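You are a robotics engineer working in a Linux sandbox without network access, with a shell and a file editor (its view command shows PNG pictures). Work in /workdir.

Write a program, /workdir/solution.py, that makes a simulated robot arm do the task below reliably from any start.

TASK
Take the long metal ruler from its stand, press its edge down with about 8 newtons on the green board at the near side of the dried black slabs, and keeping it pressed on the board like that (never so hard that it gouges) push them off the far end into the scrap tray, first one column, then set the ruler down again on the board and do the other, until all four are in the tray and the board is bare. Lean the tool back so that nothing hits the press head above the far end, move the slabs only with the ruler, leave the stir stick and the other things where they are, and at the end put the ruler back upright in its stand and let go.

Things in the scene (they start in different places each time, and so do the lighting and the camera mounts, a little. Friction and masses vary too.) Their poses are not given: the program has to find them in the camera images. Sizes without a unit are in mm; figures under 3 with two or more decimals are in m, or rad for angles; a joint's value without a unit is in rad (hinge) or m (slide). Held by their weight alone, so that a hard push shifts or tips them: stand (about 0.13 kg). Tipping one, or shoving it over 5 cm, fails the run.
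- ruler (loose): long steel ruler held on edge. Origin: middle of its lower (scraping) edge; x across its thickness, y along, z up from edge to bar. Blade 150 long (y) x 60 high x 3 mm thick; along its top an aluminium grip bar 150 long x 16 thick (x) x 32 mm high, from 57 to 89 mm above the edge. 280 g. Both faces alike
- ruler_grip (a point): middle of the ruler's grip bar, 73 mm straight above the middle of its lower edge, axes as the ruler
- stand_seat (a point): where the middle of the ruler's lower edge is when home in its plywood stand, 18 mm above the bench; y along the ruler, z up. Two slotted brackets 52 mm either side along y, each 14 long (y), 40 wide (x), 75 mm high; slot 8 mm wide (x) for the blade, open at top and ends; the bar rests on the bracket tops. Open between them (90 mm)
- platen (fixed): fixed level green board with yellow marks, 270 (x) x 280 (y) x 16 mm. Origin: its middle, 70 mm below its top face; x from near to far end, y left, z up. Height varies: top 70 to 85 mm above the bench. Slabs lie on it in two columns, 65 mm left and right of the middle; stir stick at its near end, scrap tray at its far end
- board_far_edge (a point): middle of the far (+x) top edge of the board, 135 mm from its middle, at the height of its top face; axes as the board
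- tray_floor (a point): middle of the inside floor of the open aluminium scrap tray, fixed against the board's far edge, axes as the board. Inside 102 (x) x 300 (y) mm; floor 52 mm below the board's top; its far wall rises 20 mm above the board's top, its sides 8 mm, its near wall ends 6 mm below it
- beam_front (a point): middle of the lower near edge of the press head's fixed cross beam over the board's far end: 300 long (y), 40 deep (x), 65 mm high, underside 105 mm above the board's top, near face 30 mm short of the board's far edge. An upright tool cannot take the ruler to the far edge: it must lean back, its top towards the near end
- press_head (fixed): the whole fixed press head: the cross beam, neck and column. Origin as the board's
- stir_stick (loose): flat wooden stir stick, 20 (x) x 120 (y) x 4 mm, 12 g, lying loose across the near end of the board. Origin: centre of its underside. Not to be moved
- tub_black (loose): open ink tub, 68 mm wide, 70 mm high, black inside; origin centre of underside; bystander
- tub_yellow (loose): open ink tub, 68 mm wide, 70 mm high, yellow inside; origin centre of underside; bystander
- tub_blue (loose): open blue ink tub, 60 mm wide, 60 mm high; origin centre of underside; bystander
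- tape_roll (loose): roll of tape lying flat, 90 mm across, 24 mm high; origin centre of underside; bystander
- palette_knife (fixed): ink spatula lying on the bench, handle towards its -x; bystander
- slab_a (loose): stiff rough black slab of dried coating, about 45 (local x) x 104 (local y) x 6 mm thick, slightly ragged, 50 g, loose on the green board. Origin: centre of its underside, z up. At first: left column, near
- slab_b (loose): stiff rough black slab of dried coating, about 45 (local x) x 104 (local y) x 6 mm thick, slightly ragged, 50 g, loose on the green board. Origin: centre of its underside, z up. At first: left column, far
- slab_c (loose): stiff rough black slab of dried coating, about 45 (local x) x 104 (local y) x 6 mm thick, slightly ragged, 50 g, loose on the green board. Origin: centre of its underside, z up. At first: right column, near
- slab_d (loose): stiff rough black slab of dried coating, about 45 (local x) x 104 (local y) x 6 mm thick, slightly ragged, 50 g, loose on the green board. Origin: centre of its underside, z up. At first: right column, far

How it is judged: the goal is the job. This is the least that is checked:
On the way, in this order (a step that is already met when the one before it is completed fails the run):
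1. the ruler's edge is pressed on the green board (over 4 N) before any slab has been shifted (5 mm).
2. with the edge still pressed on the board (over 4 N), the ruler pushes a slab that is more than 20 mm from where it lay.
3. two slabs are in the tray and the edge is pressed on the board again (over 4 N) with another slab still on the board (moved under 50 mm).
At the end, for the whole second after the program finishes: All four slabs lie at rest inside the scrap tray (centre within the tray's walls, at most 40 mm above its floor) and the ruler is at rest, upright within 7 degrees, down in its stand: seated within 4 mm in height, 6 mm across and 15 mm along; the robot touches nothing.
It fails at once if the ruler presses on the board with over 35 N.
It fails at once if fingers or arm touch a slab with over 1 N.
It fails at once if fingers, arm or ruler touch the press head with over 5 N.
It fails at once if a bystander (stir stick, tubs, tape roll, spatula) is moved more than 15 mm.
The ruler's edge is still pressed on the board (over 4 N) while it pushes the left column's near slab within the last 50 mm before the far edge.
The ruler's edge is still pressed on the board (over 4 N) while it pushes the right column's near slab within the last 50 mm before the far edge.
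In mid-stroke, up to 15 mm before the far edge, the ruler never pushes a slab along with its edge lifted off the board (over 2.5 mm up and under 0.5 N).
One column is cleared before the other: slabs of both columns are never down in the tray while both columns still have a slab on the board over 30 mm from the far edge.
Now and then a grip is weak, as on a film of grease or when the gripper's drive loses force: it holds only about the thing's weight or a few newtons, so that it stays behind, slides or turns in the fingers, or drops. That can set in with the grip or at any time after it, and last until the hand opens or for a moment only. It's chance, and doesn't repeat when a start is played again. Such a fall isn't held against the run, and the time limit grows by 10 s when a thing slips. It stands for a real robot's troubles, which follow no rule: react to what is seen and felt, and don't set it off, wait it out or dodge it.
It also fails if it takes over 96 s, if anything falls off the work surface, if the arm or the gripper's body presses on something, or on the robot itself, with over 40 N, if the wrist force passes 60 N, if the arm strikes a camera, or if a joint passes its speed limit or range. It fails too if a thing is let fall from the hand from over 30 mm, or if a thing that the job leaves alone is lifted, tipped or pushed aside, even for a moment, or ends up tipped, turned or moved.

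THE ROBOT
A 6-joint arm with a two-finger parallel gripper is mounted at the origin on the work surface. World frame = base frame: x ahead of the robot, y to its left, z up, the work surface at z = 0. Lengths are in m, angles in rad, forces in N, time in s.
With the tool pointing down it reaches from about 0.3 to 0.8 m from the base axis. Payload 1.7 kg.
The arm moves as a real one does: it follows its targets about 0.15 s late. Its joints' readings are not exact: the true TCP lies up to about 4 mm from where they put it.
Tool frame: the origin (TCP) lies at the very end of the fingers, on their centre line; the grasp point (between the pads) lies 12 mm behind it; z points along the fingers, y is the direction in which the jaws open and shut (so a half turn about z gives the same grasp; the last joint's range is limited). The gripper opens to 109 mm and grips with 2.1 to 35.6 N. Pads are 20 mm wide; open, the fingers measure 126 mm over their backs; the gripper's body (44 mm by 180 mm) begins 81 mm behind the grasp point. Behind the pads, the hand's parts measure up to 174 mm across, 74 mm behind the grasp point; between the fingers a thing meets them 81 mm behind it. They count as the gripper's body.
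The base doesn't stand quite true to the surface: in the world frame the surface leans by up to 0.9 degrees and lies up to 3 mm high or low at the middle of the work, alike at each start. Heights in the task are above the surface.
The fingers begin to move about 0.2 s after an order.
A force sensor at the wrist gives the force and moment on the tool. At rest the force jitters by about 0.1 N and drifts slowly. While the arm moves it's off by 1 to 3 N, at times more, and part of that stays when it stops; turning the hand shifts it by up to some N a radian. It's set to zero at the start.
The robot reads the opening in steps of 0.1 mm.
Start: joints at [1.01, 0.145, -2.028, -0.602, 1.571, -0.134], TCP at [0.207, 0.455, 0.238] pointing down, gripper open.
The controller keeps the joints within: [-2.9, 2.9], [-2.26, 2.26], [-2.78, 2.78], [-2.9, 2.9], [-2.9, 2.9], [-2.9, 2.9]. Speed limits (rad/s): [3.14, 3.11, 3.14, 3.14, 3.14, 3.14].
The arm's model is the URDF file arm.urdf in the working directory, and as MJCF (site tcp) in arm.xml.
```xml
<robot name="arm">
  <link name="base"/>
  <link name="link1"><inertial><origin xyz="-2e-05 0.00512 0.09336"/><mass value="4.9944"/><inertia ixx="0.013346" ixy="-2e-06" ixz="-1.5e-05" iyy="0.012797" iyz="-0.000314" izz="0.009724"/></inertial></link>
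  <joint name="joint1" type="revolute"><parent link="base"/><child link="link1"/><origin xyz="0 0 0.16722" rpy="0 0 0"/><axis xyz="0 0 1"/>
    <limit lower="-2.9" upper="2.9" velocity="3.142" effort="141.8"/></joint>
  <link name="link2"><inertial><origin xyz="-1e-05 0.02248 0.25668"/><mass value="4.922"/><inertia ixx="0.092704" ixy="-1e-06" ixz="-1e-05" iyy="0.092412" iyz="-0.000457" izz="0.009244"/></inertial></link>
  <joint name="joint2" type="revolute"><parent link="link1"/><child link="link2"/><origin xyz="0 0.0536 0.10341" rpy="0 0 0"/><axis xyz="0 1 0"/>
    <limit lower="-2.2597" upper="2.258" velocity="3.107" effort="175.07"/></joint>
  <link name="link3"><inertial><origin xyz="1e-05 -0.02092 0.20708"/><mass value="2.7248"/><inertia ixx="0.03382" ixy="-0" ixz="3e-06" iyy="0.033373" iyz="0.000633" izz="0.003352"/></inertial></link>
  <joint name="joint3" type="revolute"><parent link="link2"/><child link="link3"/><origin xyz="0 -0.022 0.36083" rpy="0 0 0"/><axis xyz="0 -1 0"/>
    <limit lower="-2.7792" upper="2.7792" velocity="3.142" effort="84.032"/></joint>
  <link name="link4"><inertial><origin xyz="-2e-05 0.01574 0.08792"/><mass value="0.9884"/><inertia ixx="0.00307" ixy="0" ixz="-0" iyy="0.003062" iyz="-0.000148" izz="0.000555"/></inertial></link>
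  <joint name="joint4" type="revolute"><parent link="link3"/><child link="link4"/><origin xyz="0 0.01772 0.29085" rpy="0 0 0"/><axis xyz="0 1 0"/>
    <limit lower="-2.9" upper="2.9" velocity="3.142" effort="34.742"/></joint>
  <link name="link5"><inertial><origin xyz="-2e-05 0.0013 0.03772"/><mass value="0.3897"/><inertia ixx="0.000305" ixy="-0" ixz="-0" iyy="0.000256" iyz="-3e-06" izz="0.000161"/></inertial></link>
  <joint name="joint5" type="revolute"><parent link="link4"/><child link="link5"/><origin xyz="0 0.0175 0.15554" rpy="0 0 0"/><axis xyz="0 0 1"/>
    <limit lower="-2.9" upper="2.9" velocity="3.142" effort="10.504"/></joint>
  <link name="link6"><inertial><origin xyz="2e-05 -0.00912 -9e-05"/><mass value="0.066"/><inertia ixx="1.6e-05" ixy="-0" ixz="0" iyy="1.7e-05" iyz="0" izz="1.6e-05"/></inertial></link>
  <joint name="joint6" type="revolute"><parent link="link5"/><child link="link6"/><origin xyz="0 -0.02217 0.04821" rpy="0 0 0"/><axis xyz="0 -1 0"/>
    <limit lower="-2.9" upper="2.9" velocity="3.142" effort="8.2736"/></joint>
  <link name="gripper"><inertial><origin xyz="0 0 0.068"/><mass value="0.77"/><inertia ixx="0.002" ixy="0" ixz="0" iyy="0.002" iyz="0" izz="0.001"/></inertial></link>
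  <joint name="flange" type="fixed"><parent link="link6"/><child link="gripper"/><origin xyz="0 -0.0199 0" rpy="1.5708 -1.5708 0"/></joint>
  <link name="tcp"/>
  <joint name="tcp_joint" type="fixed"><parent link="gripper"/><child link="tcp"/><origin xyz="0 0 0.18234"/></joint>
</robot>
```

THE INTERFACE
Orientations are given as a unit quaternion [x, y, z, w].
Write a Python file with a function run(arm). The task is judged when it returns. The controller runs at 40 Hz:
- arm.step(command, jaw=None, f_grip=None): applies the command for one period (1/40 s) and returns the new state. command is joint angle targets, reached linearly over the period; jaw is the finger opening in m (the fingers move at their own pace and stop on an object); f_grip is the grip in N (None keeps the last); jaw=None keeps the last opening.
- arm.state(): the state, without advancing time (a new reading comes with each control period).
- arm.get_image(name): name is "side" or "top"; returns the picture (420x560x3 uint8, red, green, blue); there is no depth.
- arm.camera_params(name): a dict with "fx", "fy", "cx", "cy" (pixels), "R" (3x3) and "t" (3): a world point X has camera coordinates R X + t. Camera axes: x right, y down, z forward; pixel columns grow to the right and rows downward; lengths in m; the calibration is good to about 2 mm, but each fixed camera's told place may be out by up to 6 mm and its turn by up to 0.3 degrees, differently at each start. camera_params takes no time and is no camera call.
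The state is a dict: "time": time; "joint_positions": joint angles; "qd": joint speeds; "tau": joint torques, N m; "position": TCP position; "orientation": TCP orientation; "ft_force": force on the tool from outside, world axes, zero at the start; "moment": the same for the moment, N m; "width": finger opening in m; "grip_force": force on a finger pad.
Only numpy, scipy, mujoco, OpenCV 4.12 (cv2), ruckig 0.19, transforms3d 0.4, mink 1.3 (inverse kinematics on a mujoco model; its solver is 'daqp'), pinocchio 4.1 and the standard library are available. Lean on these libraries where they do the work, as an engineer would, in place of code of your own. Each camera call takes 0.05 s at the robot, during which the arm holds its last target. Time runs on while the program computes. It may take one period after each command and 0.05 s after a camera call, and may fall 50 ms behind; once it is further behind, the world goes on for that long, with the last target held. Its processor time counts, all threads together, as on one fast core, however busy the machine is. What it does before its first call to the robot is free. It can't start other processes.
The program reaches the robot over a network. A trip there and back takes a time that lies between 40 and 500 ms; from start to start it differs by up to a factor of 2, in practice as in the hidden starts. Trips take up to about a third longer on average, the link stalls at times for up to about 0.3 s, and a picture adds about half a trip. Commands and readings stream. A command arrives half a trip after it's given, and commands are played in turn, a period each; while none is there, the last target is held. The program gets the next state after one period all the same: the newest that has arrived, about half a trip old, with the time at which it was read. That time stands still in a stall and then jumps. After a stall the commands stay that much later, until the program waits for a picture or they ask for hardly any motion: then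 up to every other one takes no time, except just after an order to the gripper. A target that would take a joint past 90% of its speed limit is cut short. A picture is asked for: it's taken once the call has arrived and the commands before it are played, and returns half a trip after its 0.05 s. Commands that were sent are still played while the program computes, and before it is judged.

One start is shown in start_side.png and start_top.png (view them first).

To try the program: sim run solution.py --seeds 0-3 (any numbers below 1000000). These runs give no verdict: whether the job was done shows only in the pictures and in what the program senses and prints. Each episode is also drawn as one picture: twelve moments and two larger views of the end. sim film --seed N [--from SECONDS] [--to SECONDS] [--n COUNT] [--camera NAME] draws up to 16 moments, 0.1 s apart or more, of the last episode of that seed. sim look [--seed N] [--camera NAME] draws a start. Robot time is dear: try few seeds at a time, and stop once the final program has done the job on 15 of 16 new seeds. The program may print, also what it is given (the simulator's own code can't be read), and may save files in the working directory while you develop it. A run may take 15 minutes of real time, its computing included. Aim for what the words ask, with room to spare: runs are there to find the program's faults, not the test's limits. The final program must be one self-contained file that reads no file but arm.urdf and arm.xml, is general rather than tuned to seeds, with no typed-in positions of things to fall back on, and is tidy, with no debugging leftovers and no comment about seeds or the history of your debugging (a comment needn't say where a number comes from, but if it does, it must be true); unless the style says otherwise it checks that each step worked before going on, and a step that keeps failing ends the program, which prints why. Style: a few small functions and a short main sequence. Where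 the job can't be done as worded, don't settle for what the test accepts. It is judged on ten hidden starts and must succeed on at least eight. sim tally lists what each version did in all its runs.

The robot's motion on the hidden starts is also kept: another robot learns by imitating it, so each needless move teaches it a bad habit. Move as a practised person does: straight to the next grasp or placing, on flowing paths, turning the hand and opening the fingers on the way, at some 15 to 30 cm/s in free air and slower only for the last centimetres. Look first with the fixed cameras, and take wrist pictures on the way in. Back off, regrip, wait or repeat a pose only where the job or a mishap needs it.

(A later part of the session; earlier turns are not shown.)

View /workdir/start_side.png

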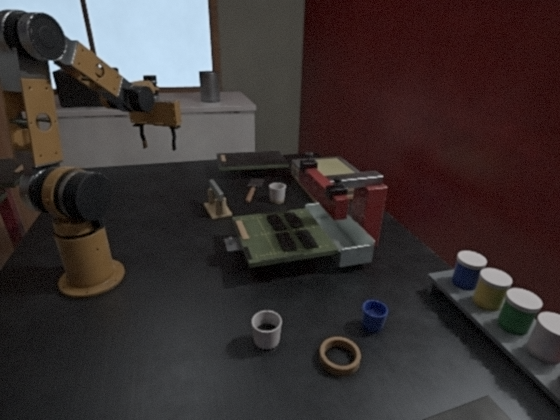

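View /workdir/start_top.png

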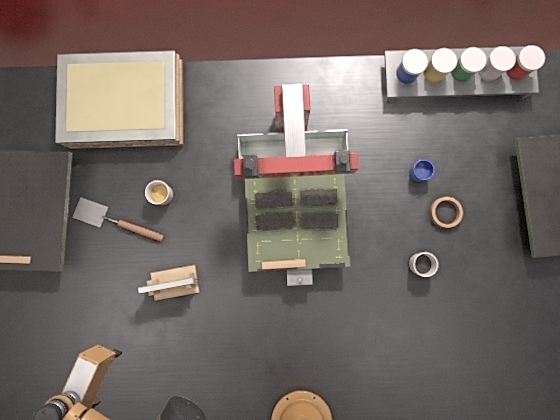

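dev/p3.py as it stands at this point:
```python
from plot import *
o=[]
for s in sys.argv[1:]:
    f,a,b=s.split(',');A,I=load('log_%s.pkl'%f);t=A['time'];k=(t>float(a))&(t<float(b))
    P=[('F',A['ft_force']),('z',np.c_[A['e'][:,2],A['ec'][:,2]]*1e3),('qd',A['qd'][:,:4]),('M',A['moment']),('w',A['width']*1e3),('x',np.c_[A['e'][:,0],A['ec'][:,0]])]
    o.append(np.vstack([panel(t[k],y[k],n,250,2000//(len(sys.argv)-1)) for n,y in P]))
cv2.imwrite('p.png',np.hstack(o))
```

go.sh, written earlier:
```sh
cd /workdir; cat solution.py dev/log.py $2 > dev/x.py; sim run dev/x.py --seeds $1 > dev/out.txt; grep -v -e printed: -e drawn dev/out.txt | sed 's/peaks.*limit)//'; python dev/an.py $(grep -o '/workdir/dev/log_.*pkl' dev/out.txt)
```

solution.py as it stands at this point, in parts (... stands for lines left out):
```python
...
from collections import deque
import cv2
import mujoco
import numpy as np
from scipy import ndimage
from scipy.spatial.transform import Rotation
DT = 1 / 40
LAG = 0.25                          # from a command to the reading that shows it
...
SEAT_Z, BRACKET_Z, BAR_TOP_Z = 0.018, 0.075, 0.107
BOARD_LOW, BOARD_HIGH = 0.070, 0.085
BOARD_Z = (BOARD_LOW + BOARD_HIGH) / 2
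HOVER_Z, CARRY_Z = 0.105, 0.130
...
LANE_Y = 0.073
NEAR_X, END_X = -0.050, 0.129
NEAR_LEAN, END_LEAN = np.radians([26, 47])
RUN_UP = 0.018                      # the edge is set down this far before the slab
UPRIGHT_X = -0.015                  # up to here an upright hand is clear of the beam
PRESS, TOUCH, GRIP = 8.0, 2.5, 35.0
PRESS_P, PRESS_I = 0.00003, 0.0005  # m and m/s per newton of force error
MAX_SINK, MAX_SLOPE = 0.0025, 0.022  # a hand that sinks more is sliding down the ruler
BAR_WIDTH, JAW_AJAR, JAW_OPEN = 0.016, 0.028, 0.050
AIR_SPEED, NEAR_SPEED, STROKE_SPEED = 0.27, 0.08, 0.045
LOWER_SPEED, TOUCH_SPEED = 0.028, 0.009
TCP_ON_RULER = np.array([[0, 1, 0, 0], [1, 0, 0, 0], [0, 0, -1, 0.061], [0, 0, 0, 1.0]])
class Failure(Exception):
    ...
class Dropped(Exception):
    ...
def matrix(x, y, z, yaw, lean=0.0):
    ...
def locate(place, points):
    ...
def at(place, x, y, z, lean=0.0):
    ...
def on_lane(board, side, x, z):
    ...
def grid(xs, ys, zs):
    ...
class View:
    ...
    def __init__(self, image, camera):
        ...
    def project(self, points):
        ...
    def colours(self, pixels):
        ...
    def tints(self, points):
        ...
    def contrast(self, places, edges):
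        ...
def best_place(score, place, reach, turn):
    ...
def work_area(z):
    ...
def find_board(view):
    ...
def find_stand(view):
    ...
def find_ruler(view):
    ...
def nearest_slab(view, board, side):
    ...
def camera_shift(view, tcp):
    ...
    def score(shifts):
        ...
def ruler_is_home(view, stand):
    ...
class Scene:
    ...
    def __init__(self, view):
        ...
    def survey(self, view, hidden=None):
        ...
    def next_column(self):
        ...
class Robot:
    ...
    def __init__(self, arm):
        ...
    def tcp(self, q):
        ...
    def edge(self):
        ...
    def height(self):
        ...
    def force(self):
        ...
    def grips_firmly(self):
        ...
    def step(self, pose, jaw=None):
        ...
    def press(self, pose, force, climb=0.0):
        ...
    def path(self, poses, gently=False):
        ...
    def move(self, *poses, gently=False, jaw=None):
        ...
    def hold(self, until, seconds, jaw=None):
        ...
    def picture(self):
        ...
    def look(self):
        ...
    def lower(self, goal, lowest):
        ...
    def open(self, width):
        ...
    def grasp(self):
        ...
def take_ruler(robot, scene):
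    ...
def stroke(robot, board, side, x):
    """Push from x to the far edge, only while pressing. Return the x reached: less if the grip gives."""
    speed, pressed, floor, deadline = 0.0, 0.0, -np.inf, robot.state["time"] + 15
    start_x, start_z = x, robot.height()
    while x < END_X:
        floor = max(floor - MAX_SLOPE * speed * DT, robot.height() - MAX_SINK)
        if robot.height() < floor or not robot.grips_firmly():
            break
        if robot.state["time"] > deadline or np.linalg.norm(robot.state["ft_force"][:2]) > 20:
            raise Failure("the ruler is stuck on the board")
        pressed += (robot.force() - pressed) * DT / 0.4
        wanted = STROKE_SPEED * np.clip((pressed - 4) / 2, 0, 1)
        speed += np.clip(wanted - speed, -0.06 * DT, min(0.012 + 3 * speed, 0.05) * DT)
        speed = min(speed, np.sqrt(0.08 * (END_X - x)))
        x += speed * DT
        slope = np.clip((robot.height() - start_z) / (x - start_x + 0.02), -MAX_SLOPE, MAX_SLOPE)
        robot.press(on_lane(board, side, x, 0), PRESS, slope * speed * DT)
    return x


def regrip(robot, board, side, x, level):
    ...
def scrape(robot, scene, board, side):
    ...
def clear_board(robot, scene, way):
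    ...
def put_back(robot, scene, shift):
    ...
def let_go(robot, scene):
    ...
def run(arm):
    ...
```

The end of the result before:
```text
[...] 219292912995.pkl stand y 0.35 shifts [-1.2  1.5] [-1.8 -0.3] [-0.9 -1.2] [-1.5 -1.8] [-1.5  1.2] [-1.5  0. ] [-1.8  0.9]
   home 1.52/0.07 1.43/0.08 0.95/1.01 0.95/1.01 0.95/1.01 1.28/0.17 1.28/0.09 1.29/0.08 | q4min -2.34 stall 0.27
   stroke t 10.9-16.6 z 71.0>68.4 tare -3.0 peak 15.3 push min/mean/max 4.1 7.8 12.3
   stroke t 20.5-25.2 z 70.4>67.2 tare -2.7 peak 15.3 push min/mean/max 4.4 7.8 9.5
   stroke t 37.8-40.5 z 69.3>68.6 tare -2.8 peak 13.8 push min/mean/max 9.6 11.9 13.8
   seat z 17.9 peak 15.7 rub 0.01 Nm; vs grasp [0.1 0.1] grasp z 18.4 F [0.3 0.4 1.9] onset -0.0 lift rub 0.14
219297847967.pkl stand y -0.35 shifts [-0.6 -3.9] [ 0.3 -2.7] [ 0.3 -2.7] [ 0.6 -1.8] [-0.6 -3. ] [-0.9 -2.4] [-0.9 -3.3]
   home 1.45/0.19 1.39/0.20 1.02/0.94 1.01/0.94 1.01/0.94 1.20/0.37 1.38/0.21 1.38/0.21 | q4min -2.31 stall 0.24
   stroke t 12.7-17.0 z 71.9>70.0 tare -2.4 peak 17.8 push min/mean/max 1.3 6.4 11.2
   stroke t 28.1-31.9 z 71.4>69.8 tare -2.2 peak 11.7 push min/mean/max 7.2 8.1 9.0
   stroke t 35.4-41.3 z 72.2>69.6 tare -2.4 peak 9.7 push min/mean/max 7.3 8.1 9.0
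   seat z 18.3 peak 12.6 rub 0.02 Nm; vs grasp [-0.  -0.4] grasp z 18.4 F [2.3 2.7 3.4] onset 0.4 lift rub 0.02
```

```bash
cd /workdir/dev; python p3.py 219292912995,10.5,16.2 219292912995,20.2,24.7 219297847967,12.3,16.5 219210318223,12.3,18.1
```

View /workdir/dev/p.png

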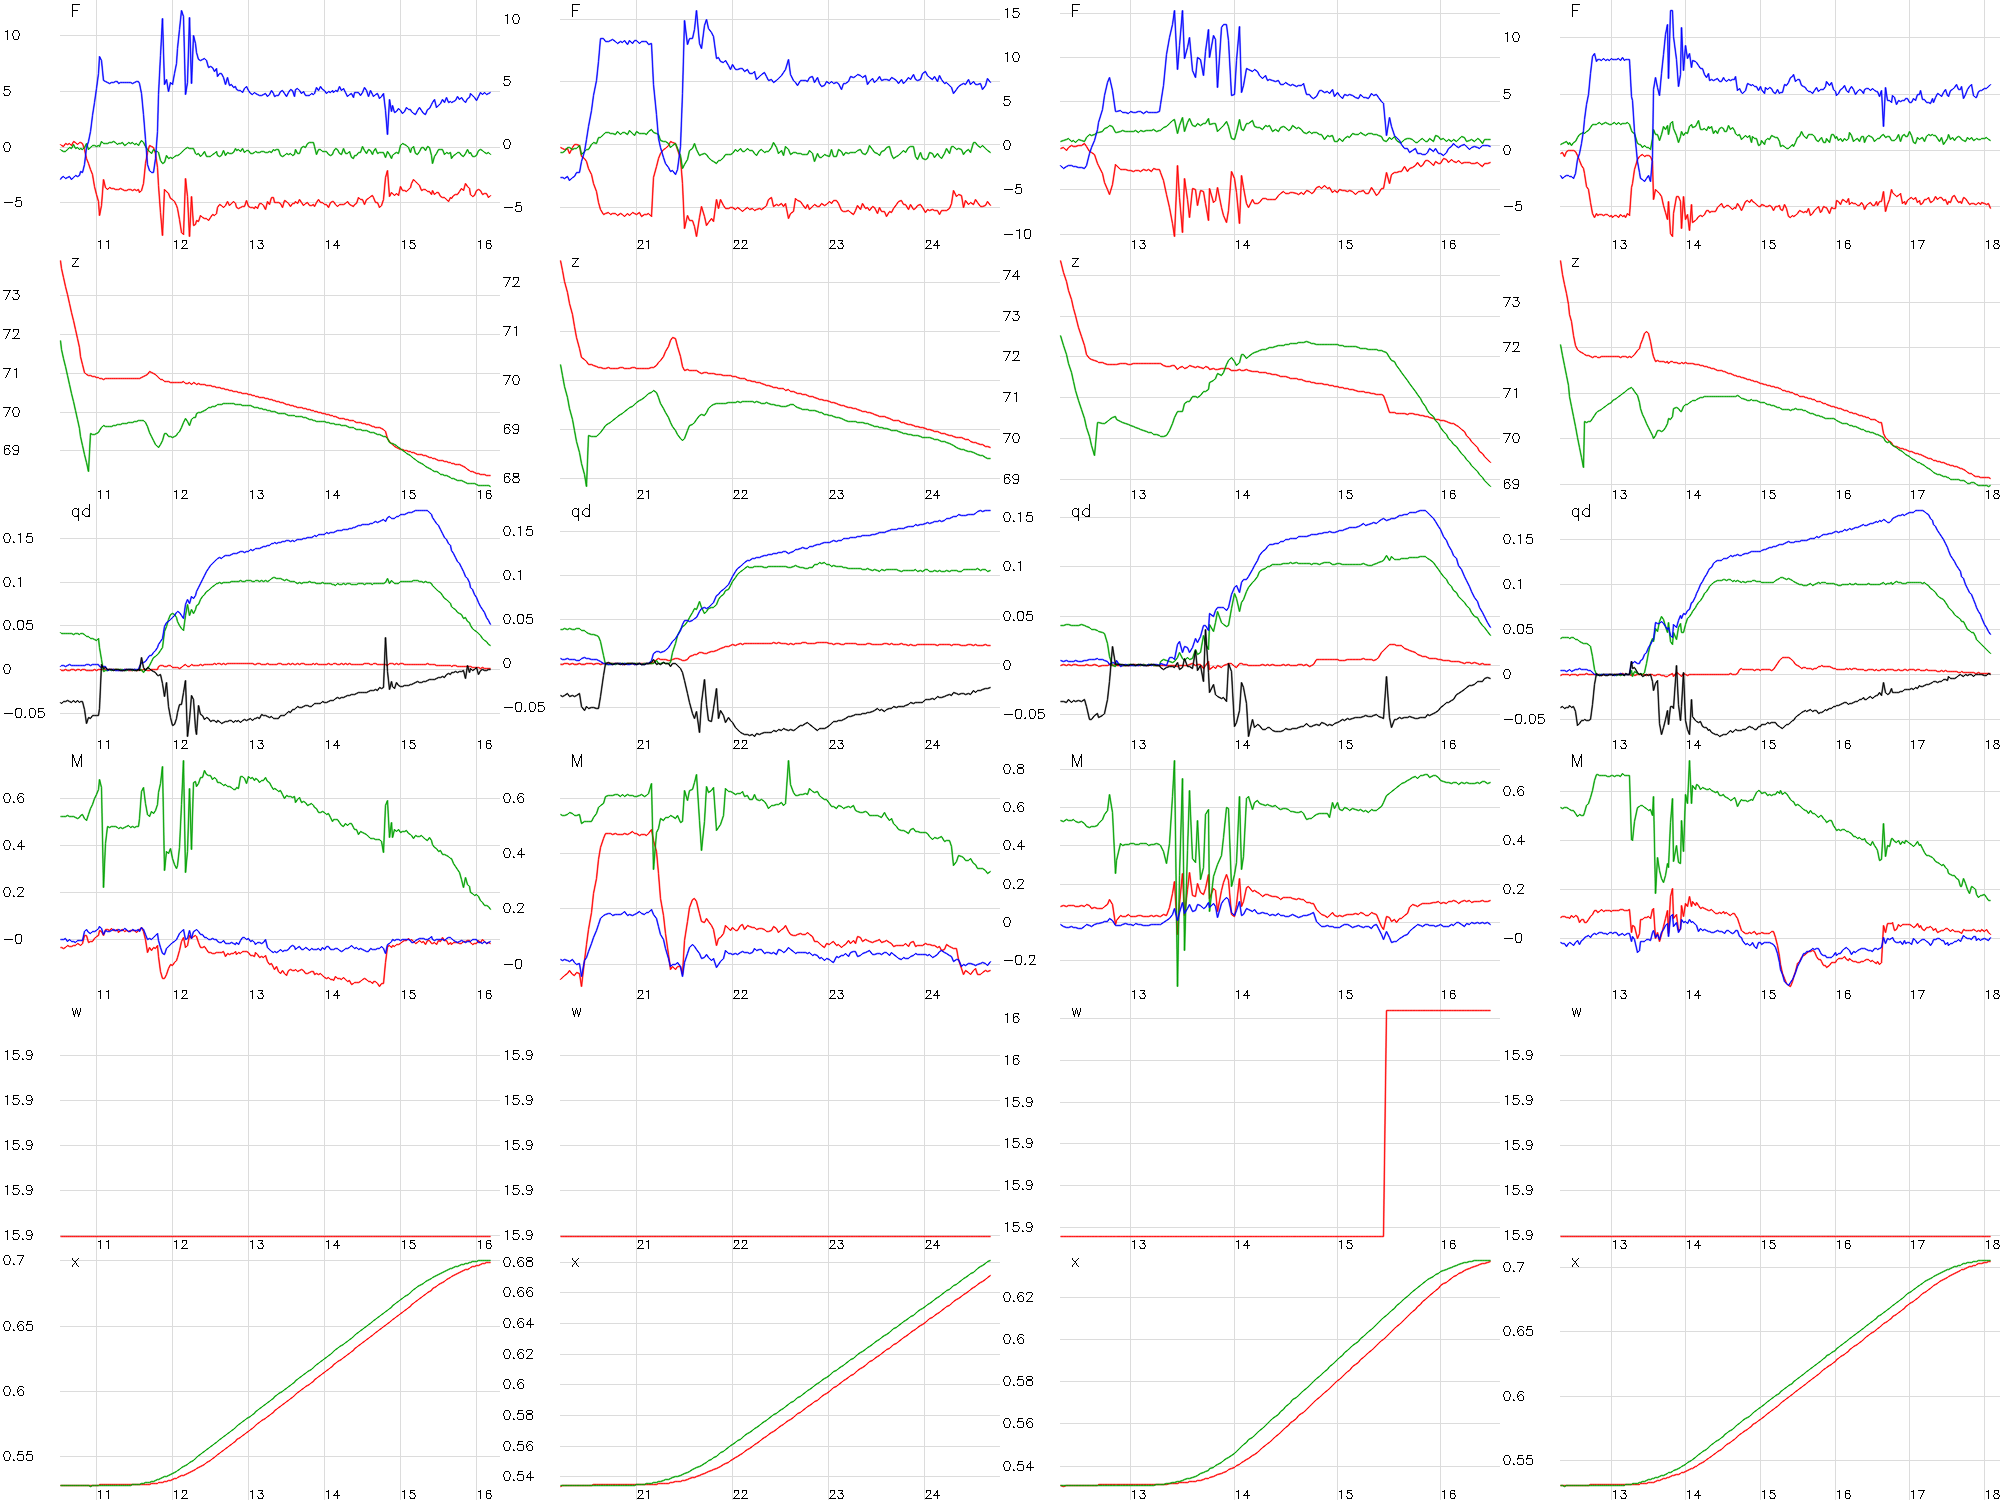

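```bash
cd /workdir; python - <<'E'
s=open('solution.py').read()
def R(a,b):
    global s
    assert a in s,a
    s=s.replace(a,b)
R("deadline = 0.0, 0.0, -np.inf","deadline = 0.0, TOUCH, -np.inf")
R('''        robot.press(on_lane(board, side, x, 0), PRESS, slope''','''        # Joints at rest stick: easing off before they move would make the edge hop once they do.
        force = PRESS if speed > 0.01 else np.clip(robot.force(), PRESS, 1.6 * PRESS)
        robot.press(on_lane(board, side, x, 0), force, slope''')
open('solution.py','w').write(s)
E
sed -n '1,50p;175,500p' solution.py; sh dev/go.sh 100-107
```

View /workdir/dev/f.png

```text
"""Scrape the dried slabs off the green board with the ruler, then put the ruler back.

The top camera finds the board, the slabs and the ruler; the hand's own outline in the same
camera ties them to the arm's readings. Heights are found by touch.

A place is (x, y, yaw) on the bench. A pose is (x, y, z, yaw, lean) of the middle of the
ruler's edge, or of where that would be if the hand held the ruler.
"""
from collections import deque

import cv2
import mujoco
import numpy as np
from scipy import ndimage
from scipy.spatial.transform import Rotation

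DT = 1 / 40
LAG = 0.25                          # from a command to the reading that shows it

# Heights above the bench.
SEAT_Z, BRACKET_Z, BAR_TOP_Z = 0.018, 0.075, 0.107
BOARD_LOW, BOARD_HIGH = 0.070, 0.085
BOARD_Z = (BOARD_LOW + BOARD_HIGH) / 2
HOVER_Z, CARRY_Z = 0.105, 0.130

# The stroke, in the board's frame. The lean grows along it: the wrist cannot fold
# far enough at the near end, and the hand must stay clear of the beam at the far end.
# A blade much more upright than NEAR_LEAN chatters.
LANE_Y = 0.073
NEAR_X, END_X = -0.050, 0.129
NEAR_LEAN, END_LEAN = np.radians([26, 47])
RUN_UP = 0.018                      # the edge is set down this far before the slab
UPRIGHT_X = -0.015                  # up to here an upright hand is clear of the beam

PRESS, TOUCH, GRIP = 8.0, 2.5, 35.0
PRESS_P, PRESS_I = 0.00003, 0.0005  # m and m/s per newton of force error
MAX_SINK, MAX_SLOPE = 0.0025, 0.022  # a hand that sinks more is sliding down the ruler
BAR_WIDTH, JAW_AJAR, JAW_OPEN = 0.016, 0.028, 0.050
AIR_SPEED, NEAR_SPEED, STROKE_SPEED = 0.27, 0.08, 0.045
LOWER_SPEED, TOUCH_SPEED = 0.028, 0.009

TCP_ON_RULER = np.array([[0, 1, 0, 0], [1, 0, 0, 0], [0, 0, -1, 0.061], [0, 0, 0, 1.0]])


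class Failure(Exception):
    """A step did not work and cannot be made good."""


class Dropped(Exception):
    """The ruler has left the fingers."""
    return best_place(lambda places: view.contrast(places, edges), find_stand(view), 0.011, 0.16)


def nearest_slab(view, board, side):
    """Board x of the near side of a column's nearest slab, or None if the column is bare."""
    xs = np.arange(-0.06, 0.114, 0.002)
    green = view.tints(locate(board, grid(xs, side * np.arange(0.035, 0.1, 0.002), BOARD_Z)))[0]
    covered = ndimage.binary_opening((green < 0.016).mean(1) > 0.4, np.ones(3))
    return xs[covered.argmax()] if covered.any() else None


def camera_shift(view, tcp):
    """How far the picture shows the gripper's body from where the joint readings put it."""
    eye = (view.eye - tcp[:3, 3]) @ tcp[:3, :3]
    side, front, lid, top, bottom = 0.022 * np.sign(eye[0]), 0.089, 0.0835, -0.182, -0.098
    corner, brow = (-side, bottom) if eye[1] > front else (side, top)       # outline of the front face
    edges = [[(-side, y, z), (side, y, z)] for y, z in ((lid, top), (front, top), (front, brow))]
    edges += [[(x, front, z), (x, 0.04, z)] for x, z in ((-side, top), (side, top), (side, bottom))]
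    edges += [[(corner, front, top), (corner, front, bottom)]]
    seam = grid(np.linspace(-0.015, 0.015, 9), [lid - 0.0045, lid + 0.003], top)   # grey lid, orange rim
    edges, seam = (np.array(points) @ tcp[:3, :3].T + tcp[:3, 3] for points in (edges, seam))

    def score(shifts):
        orange = view.colours(view.project(locate(shifts[:, None, None], seam))).mean(1) @ (1, 0, -1)
        return view.contrast(shifts, edges) + 0.04 * (orange[:, 1] - orange[:, 0])

    return best_place(score, np.zeros(3), 0.018, 0.0)


def ruler_is_home(view, stand):
    """Whether the grey bar shows against the plywood, on the half that the hand leaves in sight."""
    ys = np.linspace(0.030, 0.060, 16) * np.sign(view.eye[1] - stand[1])
    points = locate(stand, grid(np.linspace(-0.018, 0.018, 37), ys, BAR_TOP_Z))
    warm = view.tints(points)[1].mean(1)
    bar, before, behind = warm[13:-13], warm[:-26], warm[26:]
    return np.any((bar < 0.75 * (before + behind) / 2) & (np.minimum(before, behind) > 0.04))


class Scene:
    """Where things are as the camera sees them, and what the arm has learnt about them."""

    def __init__(self, view):
        self.board, self.stand = find_board(view), find_ruler(view)
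        self.stand_shift = np.zeros(3)          # camera shift at the stand
        self.level = None                       # height at which the edge meets the board
        sides = (1, -1) if self.stand[1] > self.board[1] else (-1, 1)
        self.slabs = dict.fromkeys(sides)       # near side of each column, None once it is bare
        self.survey(view)
        if None in self.slabs.values():
            raise Failure("the two columns of slabs are not in sight")

    def survey(self, view, hidden=None):
        for side in self.slabs:
            if side != hidden:
                self.slabs[side] = nearest_slab(view, self.board, side)

    def next_column(self):
        return next((side for side, x in self.slabs.items() if x is not None), None)


# ---------------------------------------------------------------- moving and feeling

class Robot:
    """The arm, steered by the pose of the ruler's edge."""

    def __init__(self, arm):
        self.model = mujoco.MjModel.from_xml_path("arm.xml")
        self.data = mujoco.MjData(self.model)
        self.arm, self.state = arm, arm.state()
        self.q = np.array(self.state["joint_positions"])
        edge = self.edge()
        self.pose = np.array([*edge[:3, 3], np.arctan2(edge[1, 0], edge[0, 0]), 0.0])
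        self.fresh = True                       # whether the last period brought a new reading
        self.lifts = deque([0.0] * 3, 3)        # latest upward wrist forces
        self.tare = 0.0
        self.holding = False

    def tcp(self, q):
        self.data.qpos[:] = q
        mujoco.mj_fwdPosition(self.model, self.data)
        frame = np.eye(4)
        frame[:3, :3], frame[:3, 3] = self.data.site("tcp").xmat.reshape(3, 3), self.data.site("tcp").xpos
        return frame

    def edge(self):
        return self.tcp(self.state["joint_positions"]) @ np.linalg.inv(TCP_ON_RULER)

    def height(self):
        return self.edge()[2, 3]

    def force(self):
        """Upward force on the ruler since it last hung free."""
        return (self.lifts[-1] + self.lifts[-2]) / 2 - self.tare

    def grips_firmly(self):
        return abs(self.state["width"] - BAR_WIDTH) < 0.0015 and self.state["grip_force"] > GRIP / 3

    def step(self, pose, jaw=None):
        goal, jacobian = matrix(*pose) @ TCP_ON_RULER, np.zeros((6, 6))
        for _ in range(3):
            now = self.tcp(self.q)
            turn = Rotation.from_matrix(goal[:3, :3] @ now[:3, :3].T).as_rotvec()
            mujoco.mj_jacSite(self.model, self.data, jacobian[:3], jacobian[3:], self.model.site("tcp").id)
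            self.q = self.q + np.linalg.solve(jacobian, np.r_[goal[:3, 3] - now[:3, 3], turn])
        state = self.arm.step(self.q, jaw=jaw, f_grip=None if jaw is None else GRIP)
        self.fresh = state["time"] > self.state["time"]
        self.pose, self.state = np.array(pose), state
        if self.fresh:
            self.lifts.append(state["ft_force"][2])
        if np.linalg.norm(state["ft_force"]) > 50:
            raise Failure("the hand has run into something")
        if self.holding and state["width"] < 0.002:
            self.holding = False
            raise Dropped

    def press(self, pose, force, climb=0.0):
        """Step to the pose at the height that keeps that force on the edge; the board rises by climb."""
        rise = PRESS_I * DT * (self.force() - force) + PRESS_P * (self.lifts[-1] - self.lifts[-3]) / 2
        self.step([*pose[:2], self.pose[2] + climb + rise * self.fresh, *pose[3:]])

    def path(self, poses, gently=False):
        """A flowing path through the poses, corners and ends rounded off; if gently, the first leg is slow."""
        path = [self.pose]
        for leg, pose in enumerate(poses):
            speed = NEAR_SPEED if gently and leg == 0 else AIR_SPEED
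            length = np.linalg.norm((pose - path[-1]) * (1, 1, 1, 0.12, 0.35))
            path.extend(np.linspace(path[-1], pose, int(length / speed / DT) + 2)[1:])
        window = np.hanning(23)
        path = np.pad(path, ((10, 10), (0, 0)), "edge")
        return ndimage.convolve1d(path, window / window.sum(), axis=0, mode="nearest")[1:]

    def move(self, *poses, gently=False, jaw=None):
        for pose in self.path(poses, gently):
            self.step(pose, jaw)
            jaw = None

    def hold(self, until, seconds, jaw=None):
        """Stay put until a condition is met; False if the time runs out first."""
        end = self.state["time"] + seconds
        self.step(self.pose, jaw)
        while not until() and self.state["time"] < end:
            self.step(self.pose)
        return until()

    def picture(self):
        return View(self.arm.get_image("top"), self.arm.camera_params("top"))

    def look(self):
        """Once at rest in free air: zero the force, return a picture and its shift from the arm."""
        self.hold(lambda: abs(self.state["qd"]).max() < 0.015
                  and abs(self.state["joint_positions"] - self.q).max() < 0.01, 1.0)
        self.tare = np.mean(self.lifts)
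        view = self.picture()
        return view, camera_shift(view, self.tcp(self.arm.state()["joint_positions"]))

    def lower(self, goal, lowest):
        """Go down through the goal, slowly from its height on; False if nothing is met."""
        pose, speed = self.pose.copy(), TOUCH_SPEED
        while self.force() < TOUCH:
            if self.height() < lowest:
                return False
            wanted = np.clip(3 * (pose[2] - goal[2]), TOUCH_SPEED, LOWER_SPEED)
            speed = min(wanted, speed + 0.15 * DT)
            lead = wanted * LAG + 0.001         # bounds the force of the touch if the link stalls
            z = min(pose[2] - 0.001 * DT, max(pose[2] - speed * DT, self.height() - lead))
            pose += np.clip(0.3 * (goal - pose), -0.0005, 0.0005)
            pose[2] = z
            self.step(pose)
        pose[2] = max(pose[2], self.height() - 0.0015)
        self.step(pose)
        return True

    def open(self, width):
        self.holding = False
        if not self.hold(lambda: self.state["width"] > min(width - 0.002, 0.03), 2.0, jaw=width):
            raise Failure("the gripper does not open")

    def grasp(self):
        for _ in range(3):
            for jaw in np.linspace(0.024, BAR_WIDTH, 12):
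                self.step(self.pose, jaw)
            if self.hold(self.grips_firmly, 1.5, jaw=0.0):
                self.holding = True
                return
            self.open(JAW_AJAR)
        raise Failure("no firm grip on the ruler's bar")


# ---------------------------------------------------------------- the job

def take_ruler(robot, scene):
    """Grip the ruler in its stand; return the way up out of the slots."""
    robot.move(at(scene.stand, 0, 0, min(CARRY_Z, robot.pose[2])), at(scene.stand, 0, 0, SEAT_Z + 0.04),
               jaw=JAW_OPEN)
    _, scene.stand_shift = robot.look()
    stand = scene.stand - scene.stand_shift
    robot.move(at(stand, 0, 0, SEAT_Z), gently=True)
    robot.grasp()
    return [at(stand, 0, 0, BRACKET_Z + 0.015), at(stand, 0, 0, CARRY_Z + 0.01)]


def stroke(robot, board, side, x):
    """Push from x to the far edge, only while pressing. Return the x reached: less if the grip gives."""
    speed, pressed, floor, deadline = 0.0, TOUCH, -np.inf, robot.state["time"] + 15
    start_x, start_z = x, robot.height()
    while x < END_X:
        floor = max(floor - MAX_SLOPE * speed * DT, robot.height() - MAX_SINK)
        if robot.height() < floor or not robot.grips_firmly():
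            break
        if robot.state["time"] > deadline or np.linalg.norm(robot.state["ft_force"][:2]) > 20:
            raise Failure("the ruler is stuck on the board")
        pressed += (robot.force() - pressed) * DT / 0.4
        wanted = STROKE_SPEED * np.clip((pressed - 4) / 2, 0, 1)
        speed += np.clip(wanted - speed, -0.06 * DT, min(0.012 + 3 * speed, 0.05) * DT)
        speed = min(speed, np.sqrt(0.08 * (END_X - x)))
        x += speed * DT
        slope = np.clip((robot.height() - start_z) / (x - start_x + 0.02), -MAX_SLOPE, MAX_SLOPE)
        # Joints at rest stick: easing off before they move would make the edge hop once they do.
        force = PRESS if speed > 0.01 else np.clip(robot.force(), PRESS, 1.6 * PRESS)
        robot.press(on_lane(board, side, x, 0), force, slope * speed * DT)
    return x


def regrip(robot, board, side, x, level):
    """Stand the ruler up on the board, back from the slabs and the beam, and grip it afresh."""
    x = min(x - 0.005, UPRIGHT_X)
    upright = at(board, x, side * LANE_Y, level)
    # Dragging pries weak fingers apart; the short push forward settles the bar between them again.
    for goal in on_lane(board, side, x - 0.01, level), on_lane(board, side, x, level), upright:
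        for pose in robot.path([goal], gently=True):
            robot.press(pose, TOUCH)
    robot.lower(upright, robot.height() - 0.004)
    robot.open(JAW_AJAR)
    robot.move(upright)
    robot.grasp()


def scrape(robot, scene, board, side):
    """Set the edge down before a column and push it off; return the way up from the board."""
    x = scene.slabs[side] - RUN_UP
    if not robot.lower(on_lane(board, side, x, scene.level or BOARD_HIGH), BOARD_LOW - 0.015):
        raise Failure("the ruler's edge does not meet the board")
    if scene.level is None:                     # too high a touch means the ruler has slid down
        scene.level = robot.height() if robot.height() < BOARD_HIGH + 0.005 else BOARD_Z
    x = stroke(robot, board, side, x)
    if x >= END_X:
        scene.slabs[side] = None
        return [on_lane(board, side, x - 0.003, scene.level + 0.015), on_lane(board, side, x - 0.05, 0.12)]
    print("The ruler slips in the fingers: gripping it afresh.")
    scene.slabs[side] = max(x, scene.slabs[side])
    regrip(robot, board, side, x, scene.level)
    return [robot.pose + (0, 0, 0.015, 0, 0)]


def clear_board(robot, scene, way):
    """Scrape until the camera sees both columns bare; end above the stand and return the shift there."""
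    for _ in range(8):
        side = scene.next_column()
        if side:
            way += [on_lane(scene.board - scene.stand_shift, side, scene.slabs[side] - RUN_UP, HOVER_Z)]
        else:
            way += [at(scene.stand - scene.stand_shift, 0, 0, z) for z in (CARRY_Z, BRACKET_Z + 0.02)]
        robot.move(*way, gently=True)
        view, shift = robot.look()
        scene.survey(view, hidden=side)
        if scene.next_column() != side:
            way = [robot.pose + (0, 0, 0.025, 0, 0)]
        elif side:
            way = scrape(robot, scene, scene.board - shift, side)
        else:
            return shift
    raise Failure("slabs are still on the board after repeated strokes")


def put_back(robot, scene, shift):
    """Lower the blade into the slots until the bar rests on the brackets."""
    stand = scene.stand - (scene.stand_shift + shift) / 2
    for across in 0, 0.003, -0.003, 0.006, -0.006:
        if not robot.lower(at(stand, across, 0, BRACKET_Z - 0.003), BRACKET_Z - 0.002):
            robot.lower(at(stand, across, 0, SEAT_Z), SEAT_Z - 0.012)
        if robot.height() < (SEAT_Z + BRACKET_Z) / 2:
            return
        robot.move(at(stand, across, 0, robot.height() + 0.015), gently=True)
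    raise Failure("the blade does not go into the stand's slots")


def let_go(robot, scene):
    """Open the hand, rise clear and see that the ruler stands in its stand."""
    robot.open(JAW_OPEN)
    robot.move(robot.pose + (0, 0, max(0.0, 0.08 - robot.pose[2]), 0, 0))
    if not ruler_is_home(robot.picture(), scene.stand):
        raise Failure("the ruler is neither in the hand nor in its stand")


def run(arm):
    robot = Robot(arm)
    try:
        scene = Scene(robot.picture())
        for _ in range(3):
            try:
                way = take_ruler(robot, scene)
                shift = clear_board(robot, scene, way)
                put_back(robot, scene, shift)
            except Dropped:
                print("The ruler has slid out of the fingers.")
            let_go(robot, scene)
            if scene.next_column() is None:
                print("Done: the board is bare and the ruler is back in its stand.")
                return
        raise Failure("the ruler keeps sliding out of the fingers")
    except Failure as failure:
        print("Stopped:", failure)
seed 100: ran (37.0 s, 0.11 s of it while the program computed)
  : {'wrist_N': 12.63, 'joint_speed': 0.38}
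    Done: the board is bare and the ruler is back in its stand.
    /workdir/dev/log_219344981377.pkl
seed 101: ran (36.56 s, 0.17 s of it while the program computed)
  : {'wrist_N': 13.0, 'joint_speed': 0.36}
    Done: the board is bare and the ruler is back in its stand.
    /workdir/dev/log_219343906217.pkl
seed 102: ran (35.86 s, 0.17 s of it while the program computed)
  : {'wrist_N': 16.06, 'joint_speed': 0.41}
    Done: the board is bare and the ruler is back in its stand.
    /workdir/dev/log_219343189297.pkl
seed 103: ran (36.42 s, 0.17 s of it while the program computed)
  : {'wrist_N': 11.15, 'joint_speed': 0.37}
    Done: the board is bare and the ruler is back in its stand.
    /workdir/dev/log_219343509230.pkl
seed 104: ran (37.76 s, 0.1 s of it while the program computed)
  : {'wrist_N': 11.23, 'joint_speed': 0.37}
    Done: the board is bare and the ruler is back in its stand.
    /workdir/dev/log_219367520544.pkl
seed 105: ran (35.39 s, 0.1 s of it while the program computed)
  : {'wrist_N': 11.56, 'joint_speed': 0.4}
    Done: the board is bare and the ruler is back in its stand.
    /workdir/dev/log_219366384902.pkl
seed 106: ran (37.57 s, 0.1 s of it while the program computed)
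  : {'wrist_N': 12.51, 'joint_speed': 0.42}
    Done: the board is bare and the ruler is back in its stand.
    /workdir/dev/log_219368311730.pkl
seed 107: ran (36.83 s, 0.12 s of it while the program computed)
  : {'wrist_N': 10.08, 'joint_speed': 0.37}
    Done: the board is bare and the ruler is back in its stand.
    /workdir/dev/log_219369229070.pkl
8 run
219344981377.pkl stand y -0.35 shifts [-0.9 -7.8] [-1.8 -6.3] [-1.8 -6.3] [-0.6 -6.9] [-0.9 -6.3] [-0.9 -6.9]
   home 1.40/0.14 1.33/0.25 0.95/1.00 0.96/1.01 0.91/0.55 1.37/0.23 1.36/0.23 | q4min -2.29 stall 0.12
   stroke t 12.2-17.7 z 74.1>71.4 tare -2.4 peak 10.6 push min/mean/max 6.0 8.0 9.2
   stroke t 21.4-26.9 z 73.5>71.2 tare -2.6 peak 10.0 push min/mean/max 7.2 8.2 9.3
   seat z 17.4 peak 14.0 rub 0.02 Nm; vs grasp [-0.1 -0.6] grasp z 18.3 F [2.3 0.6 1.4] onset 1.1 lift rub 0.02
219343906217.pkl stand y -0.33 shifts [2.1 1.2] [0.6 1.5] [0.6 1.2] [1.5 1.2] [1.8 2.7] [1.8 1.5]
   home 1.58/0.00 1.18/0.43 1.04/0.94 1.04/0.94 1.00/0.51 1.25/0.29 1.31/0.26 | q4min -2.24 stall 0.19
   stroke t 11.3-16.9 z 81.6>78.8 tare -3.2 peak 10.2 push min/mean/max 6.7 8.0 8.9
   stroke t 20.1-25.8 z 81.3>78.9 tare -3.2 peak 9.5 push min/mean/max 7.4 8.1 9.3
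   seat z 16.4 peak 14.7 rub 0.02 Nm; vs grasp [ 0.1 -0.1] grasp z 18.4 F [2.5 0.7 1.3] onset 0.4 lift rub 0.03
219343189297.pkl stand y -0.35 shifts [7.8 3. ] [5.4 3.6] [5.7 4.5] [7.8 3.3] [7.2 4.2] [7.5 3.3]
   home 1.56/0.00 1.20/0.27 1.00/0.98 1.00/0.98 0.76/0.58 1.08/0.29 1.07/0.28 | q4min -2.34 stall 0.12
   stroke t 11.4-16.9 z 82.8>80.1 tare -2.9 peak 13.9 push min/mean/max 5.8 7.9 10.7
   stroke t 20.1-25.7 z 82.3>79.9 tare -2.5 peak 13.3 push min/mean/max 6.4 7.6 9.2
   seat z 17.1 peak 15.2 rub 0.01 Nm; vs grasp [ 0.  -0.2] grasp z 18.3 F [2.8 0.6 2.4] onset 0.0 lift rub 0.03
219343509230.pkl stand y 0.35 shifts [ 0.  10.5] [-0.3 10.8] [ 0.6 11.4] [-0.3 10.8] [0.  9.3] [ 0.3 10.2]
   home 1.09/0.30 1.16/0.33 1.01/0.96 1.01/0.97 0.86/0.62 1.17/0.33 1.16/0.34 | q4min -2.35 stall 0.26
   stroke t 10.4-15.9 z 72.2>69.8 tare -2.7 peak 11.0 push min/mean/max 6.9 7.9 8.8
   stroke t 20.4-26.1 z 71.7>69.5 tare -2.8 peak 13.0 push min/mean/max 7.1 8.1 10.0
   seat z 17.0 peak 12.3 rub 0.03 Nm; vs grasp [ 0.1 -0.1] grasp z 18.4 F [1.8 1.  1.1] onset -0.4 lift rub 0.05
219367520544.pkl stand y -0.33 shifts [-2.4  3.9] [-3.3  3. ] [-4.2  3.3] [-2.1  3.9] [-2.4  5.4] [-2.7  4.2]
   home 1.58/0.00 1.57/0.16 0.97/1.02 0.97/1.02 1.09/0.36 1.53/0.14 1.52/0.14 | q4min -2.29 stall 0.15
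   stroke t 12.4-18.1 z 73.4>70.5 tare -2.4 peak 10.9 push min/mean/max 6.1 7.9 9.0
   stroke t 21.9-27.5 z 72.6>70.3 tare -2.6 peak 12.7 push min/mean/max 7.1 8.1 10.1
   seat z 17.2 peak 13.5 rub 0.01 Nm; vs grasp [-0.1 -0.1] grasp z 18.3 F [1.9 0.7 3.6] onset 0.0 lift rub 0.03
219366384902.pkl stand y 0.35 shifts [ 7.8 10.5] [6.9 9.6] [7.8 9.6] [7.8 9.9] [7.2 9.3] [7.5 9.6]
   home 1.43/0.19 1.29/0.22 1.02/0.96 1.02/0.96 1.27/0.29 1.25/0.20 1.25/0.19 | q4min -2.29 stall 0.27
   stroke t 10.3-16.1 z 71.1>68.5 tare -3.0 peak 10.6 push min/mean/max 5.7 7.8 9.0
   stroke t 19.8-25.5 z 70.6>68.3 tare -3.2 peak 11.6 push min/mean/max 6.5 8.1 9.6
   seat z 17.0 peak 12.8 rub 0.02 Nm; vs grasp [0.1 0.3] grasp z 18.3 F [2.7 0.7 1.2] onset 1.1 lift rub 0.03
219368311730.pkl stand y -0.35 shifts [ 1.8 -1.8] [-0.3 -2.4] [ 0.  -2.1] [ 0.6 -1.8] [ 0.3 -1.2] [ 0.6 -2.1]
   home 2.14/0.11 1.87/0.21 1.09/0.93 1.08/0.92 1.30/0.35 1.89/0.19 1.89/0.19 | q4min -2.24 stall 0.27
   stroke t 12.7-18.4 z 71.8>69.1 tare -2.7 peak 16.3 push min/mean/max 6.7 8.3 12.8
   stroke t 22.1-27.6 z 71.5>69.1 tare -2.7 peak 11.8 push min/mean/max 6.9 7.8 8.7
   seat z 17.3 peak 12.1 rub 0.03 Nm; vs grasp [ 0.3 -0.2] grasp z 18.4 F [1.9 0.8 1.4] onset -0.4 lift rub 0.03
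219369229070.pkl stand y -0.35 shifts [ 2.4 -3.9] [ 1.5 -3.3] [ 1.2 -3.9] [ 2.4 -3.3] [ 1.5 -2.4] [ 1.8 -3.3]
   home 1.23/0.23 1.06/0.37 1.00/0.96 1.01/0.97 0.89/0.75 1.00/0.38 0.95/0.38 | q4min -2.29 stall 0.03
   stroke t 11.9-17.6 z 77.6>74.9 tare -2.6 peak 10.9 push min/mean/max 7.3 8.0 8.8
   stroke t 21.0-26.7 z 77.6>75.1 tare -2.9 peak 10.6 push min/mean/max 7.1 8.2 9.2
   seat z 17.2 peak 11.7 rub 0.02 Nm; vs grasp [-0.  -0.2] grasp z 18.4 F [2.8 1.2 0.8] onset -0.4 lift rub 0.06
```

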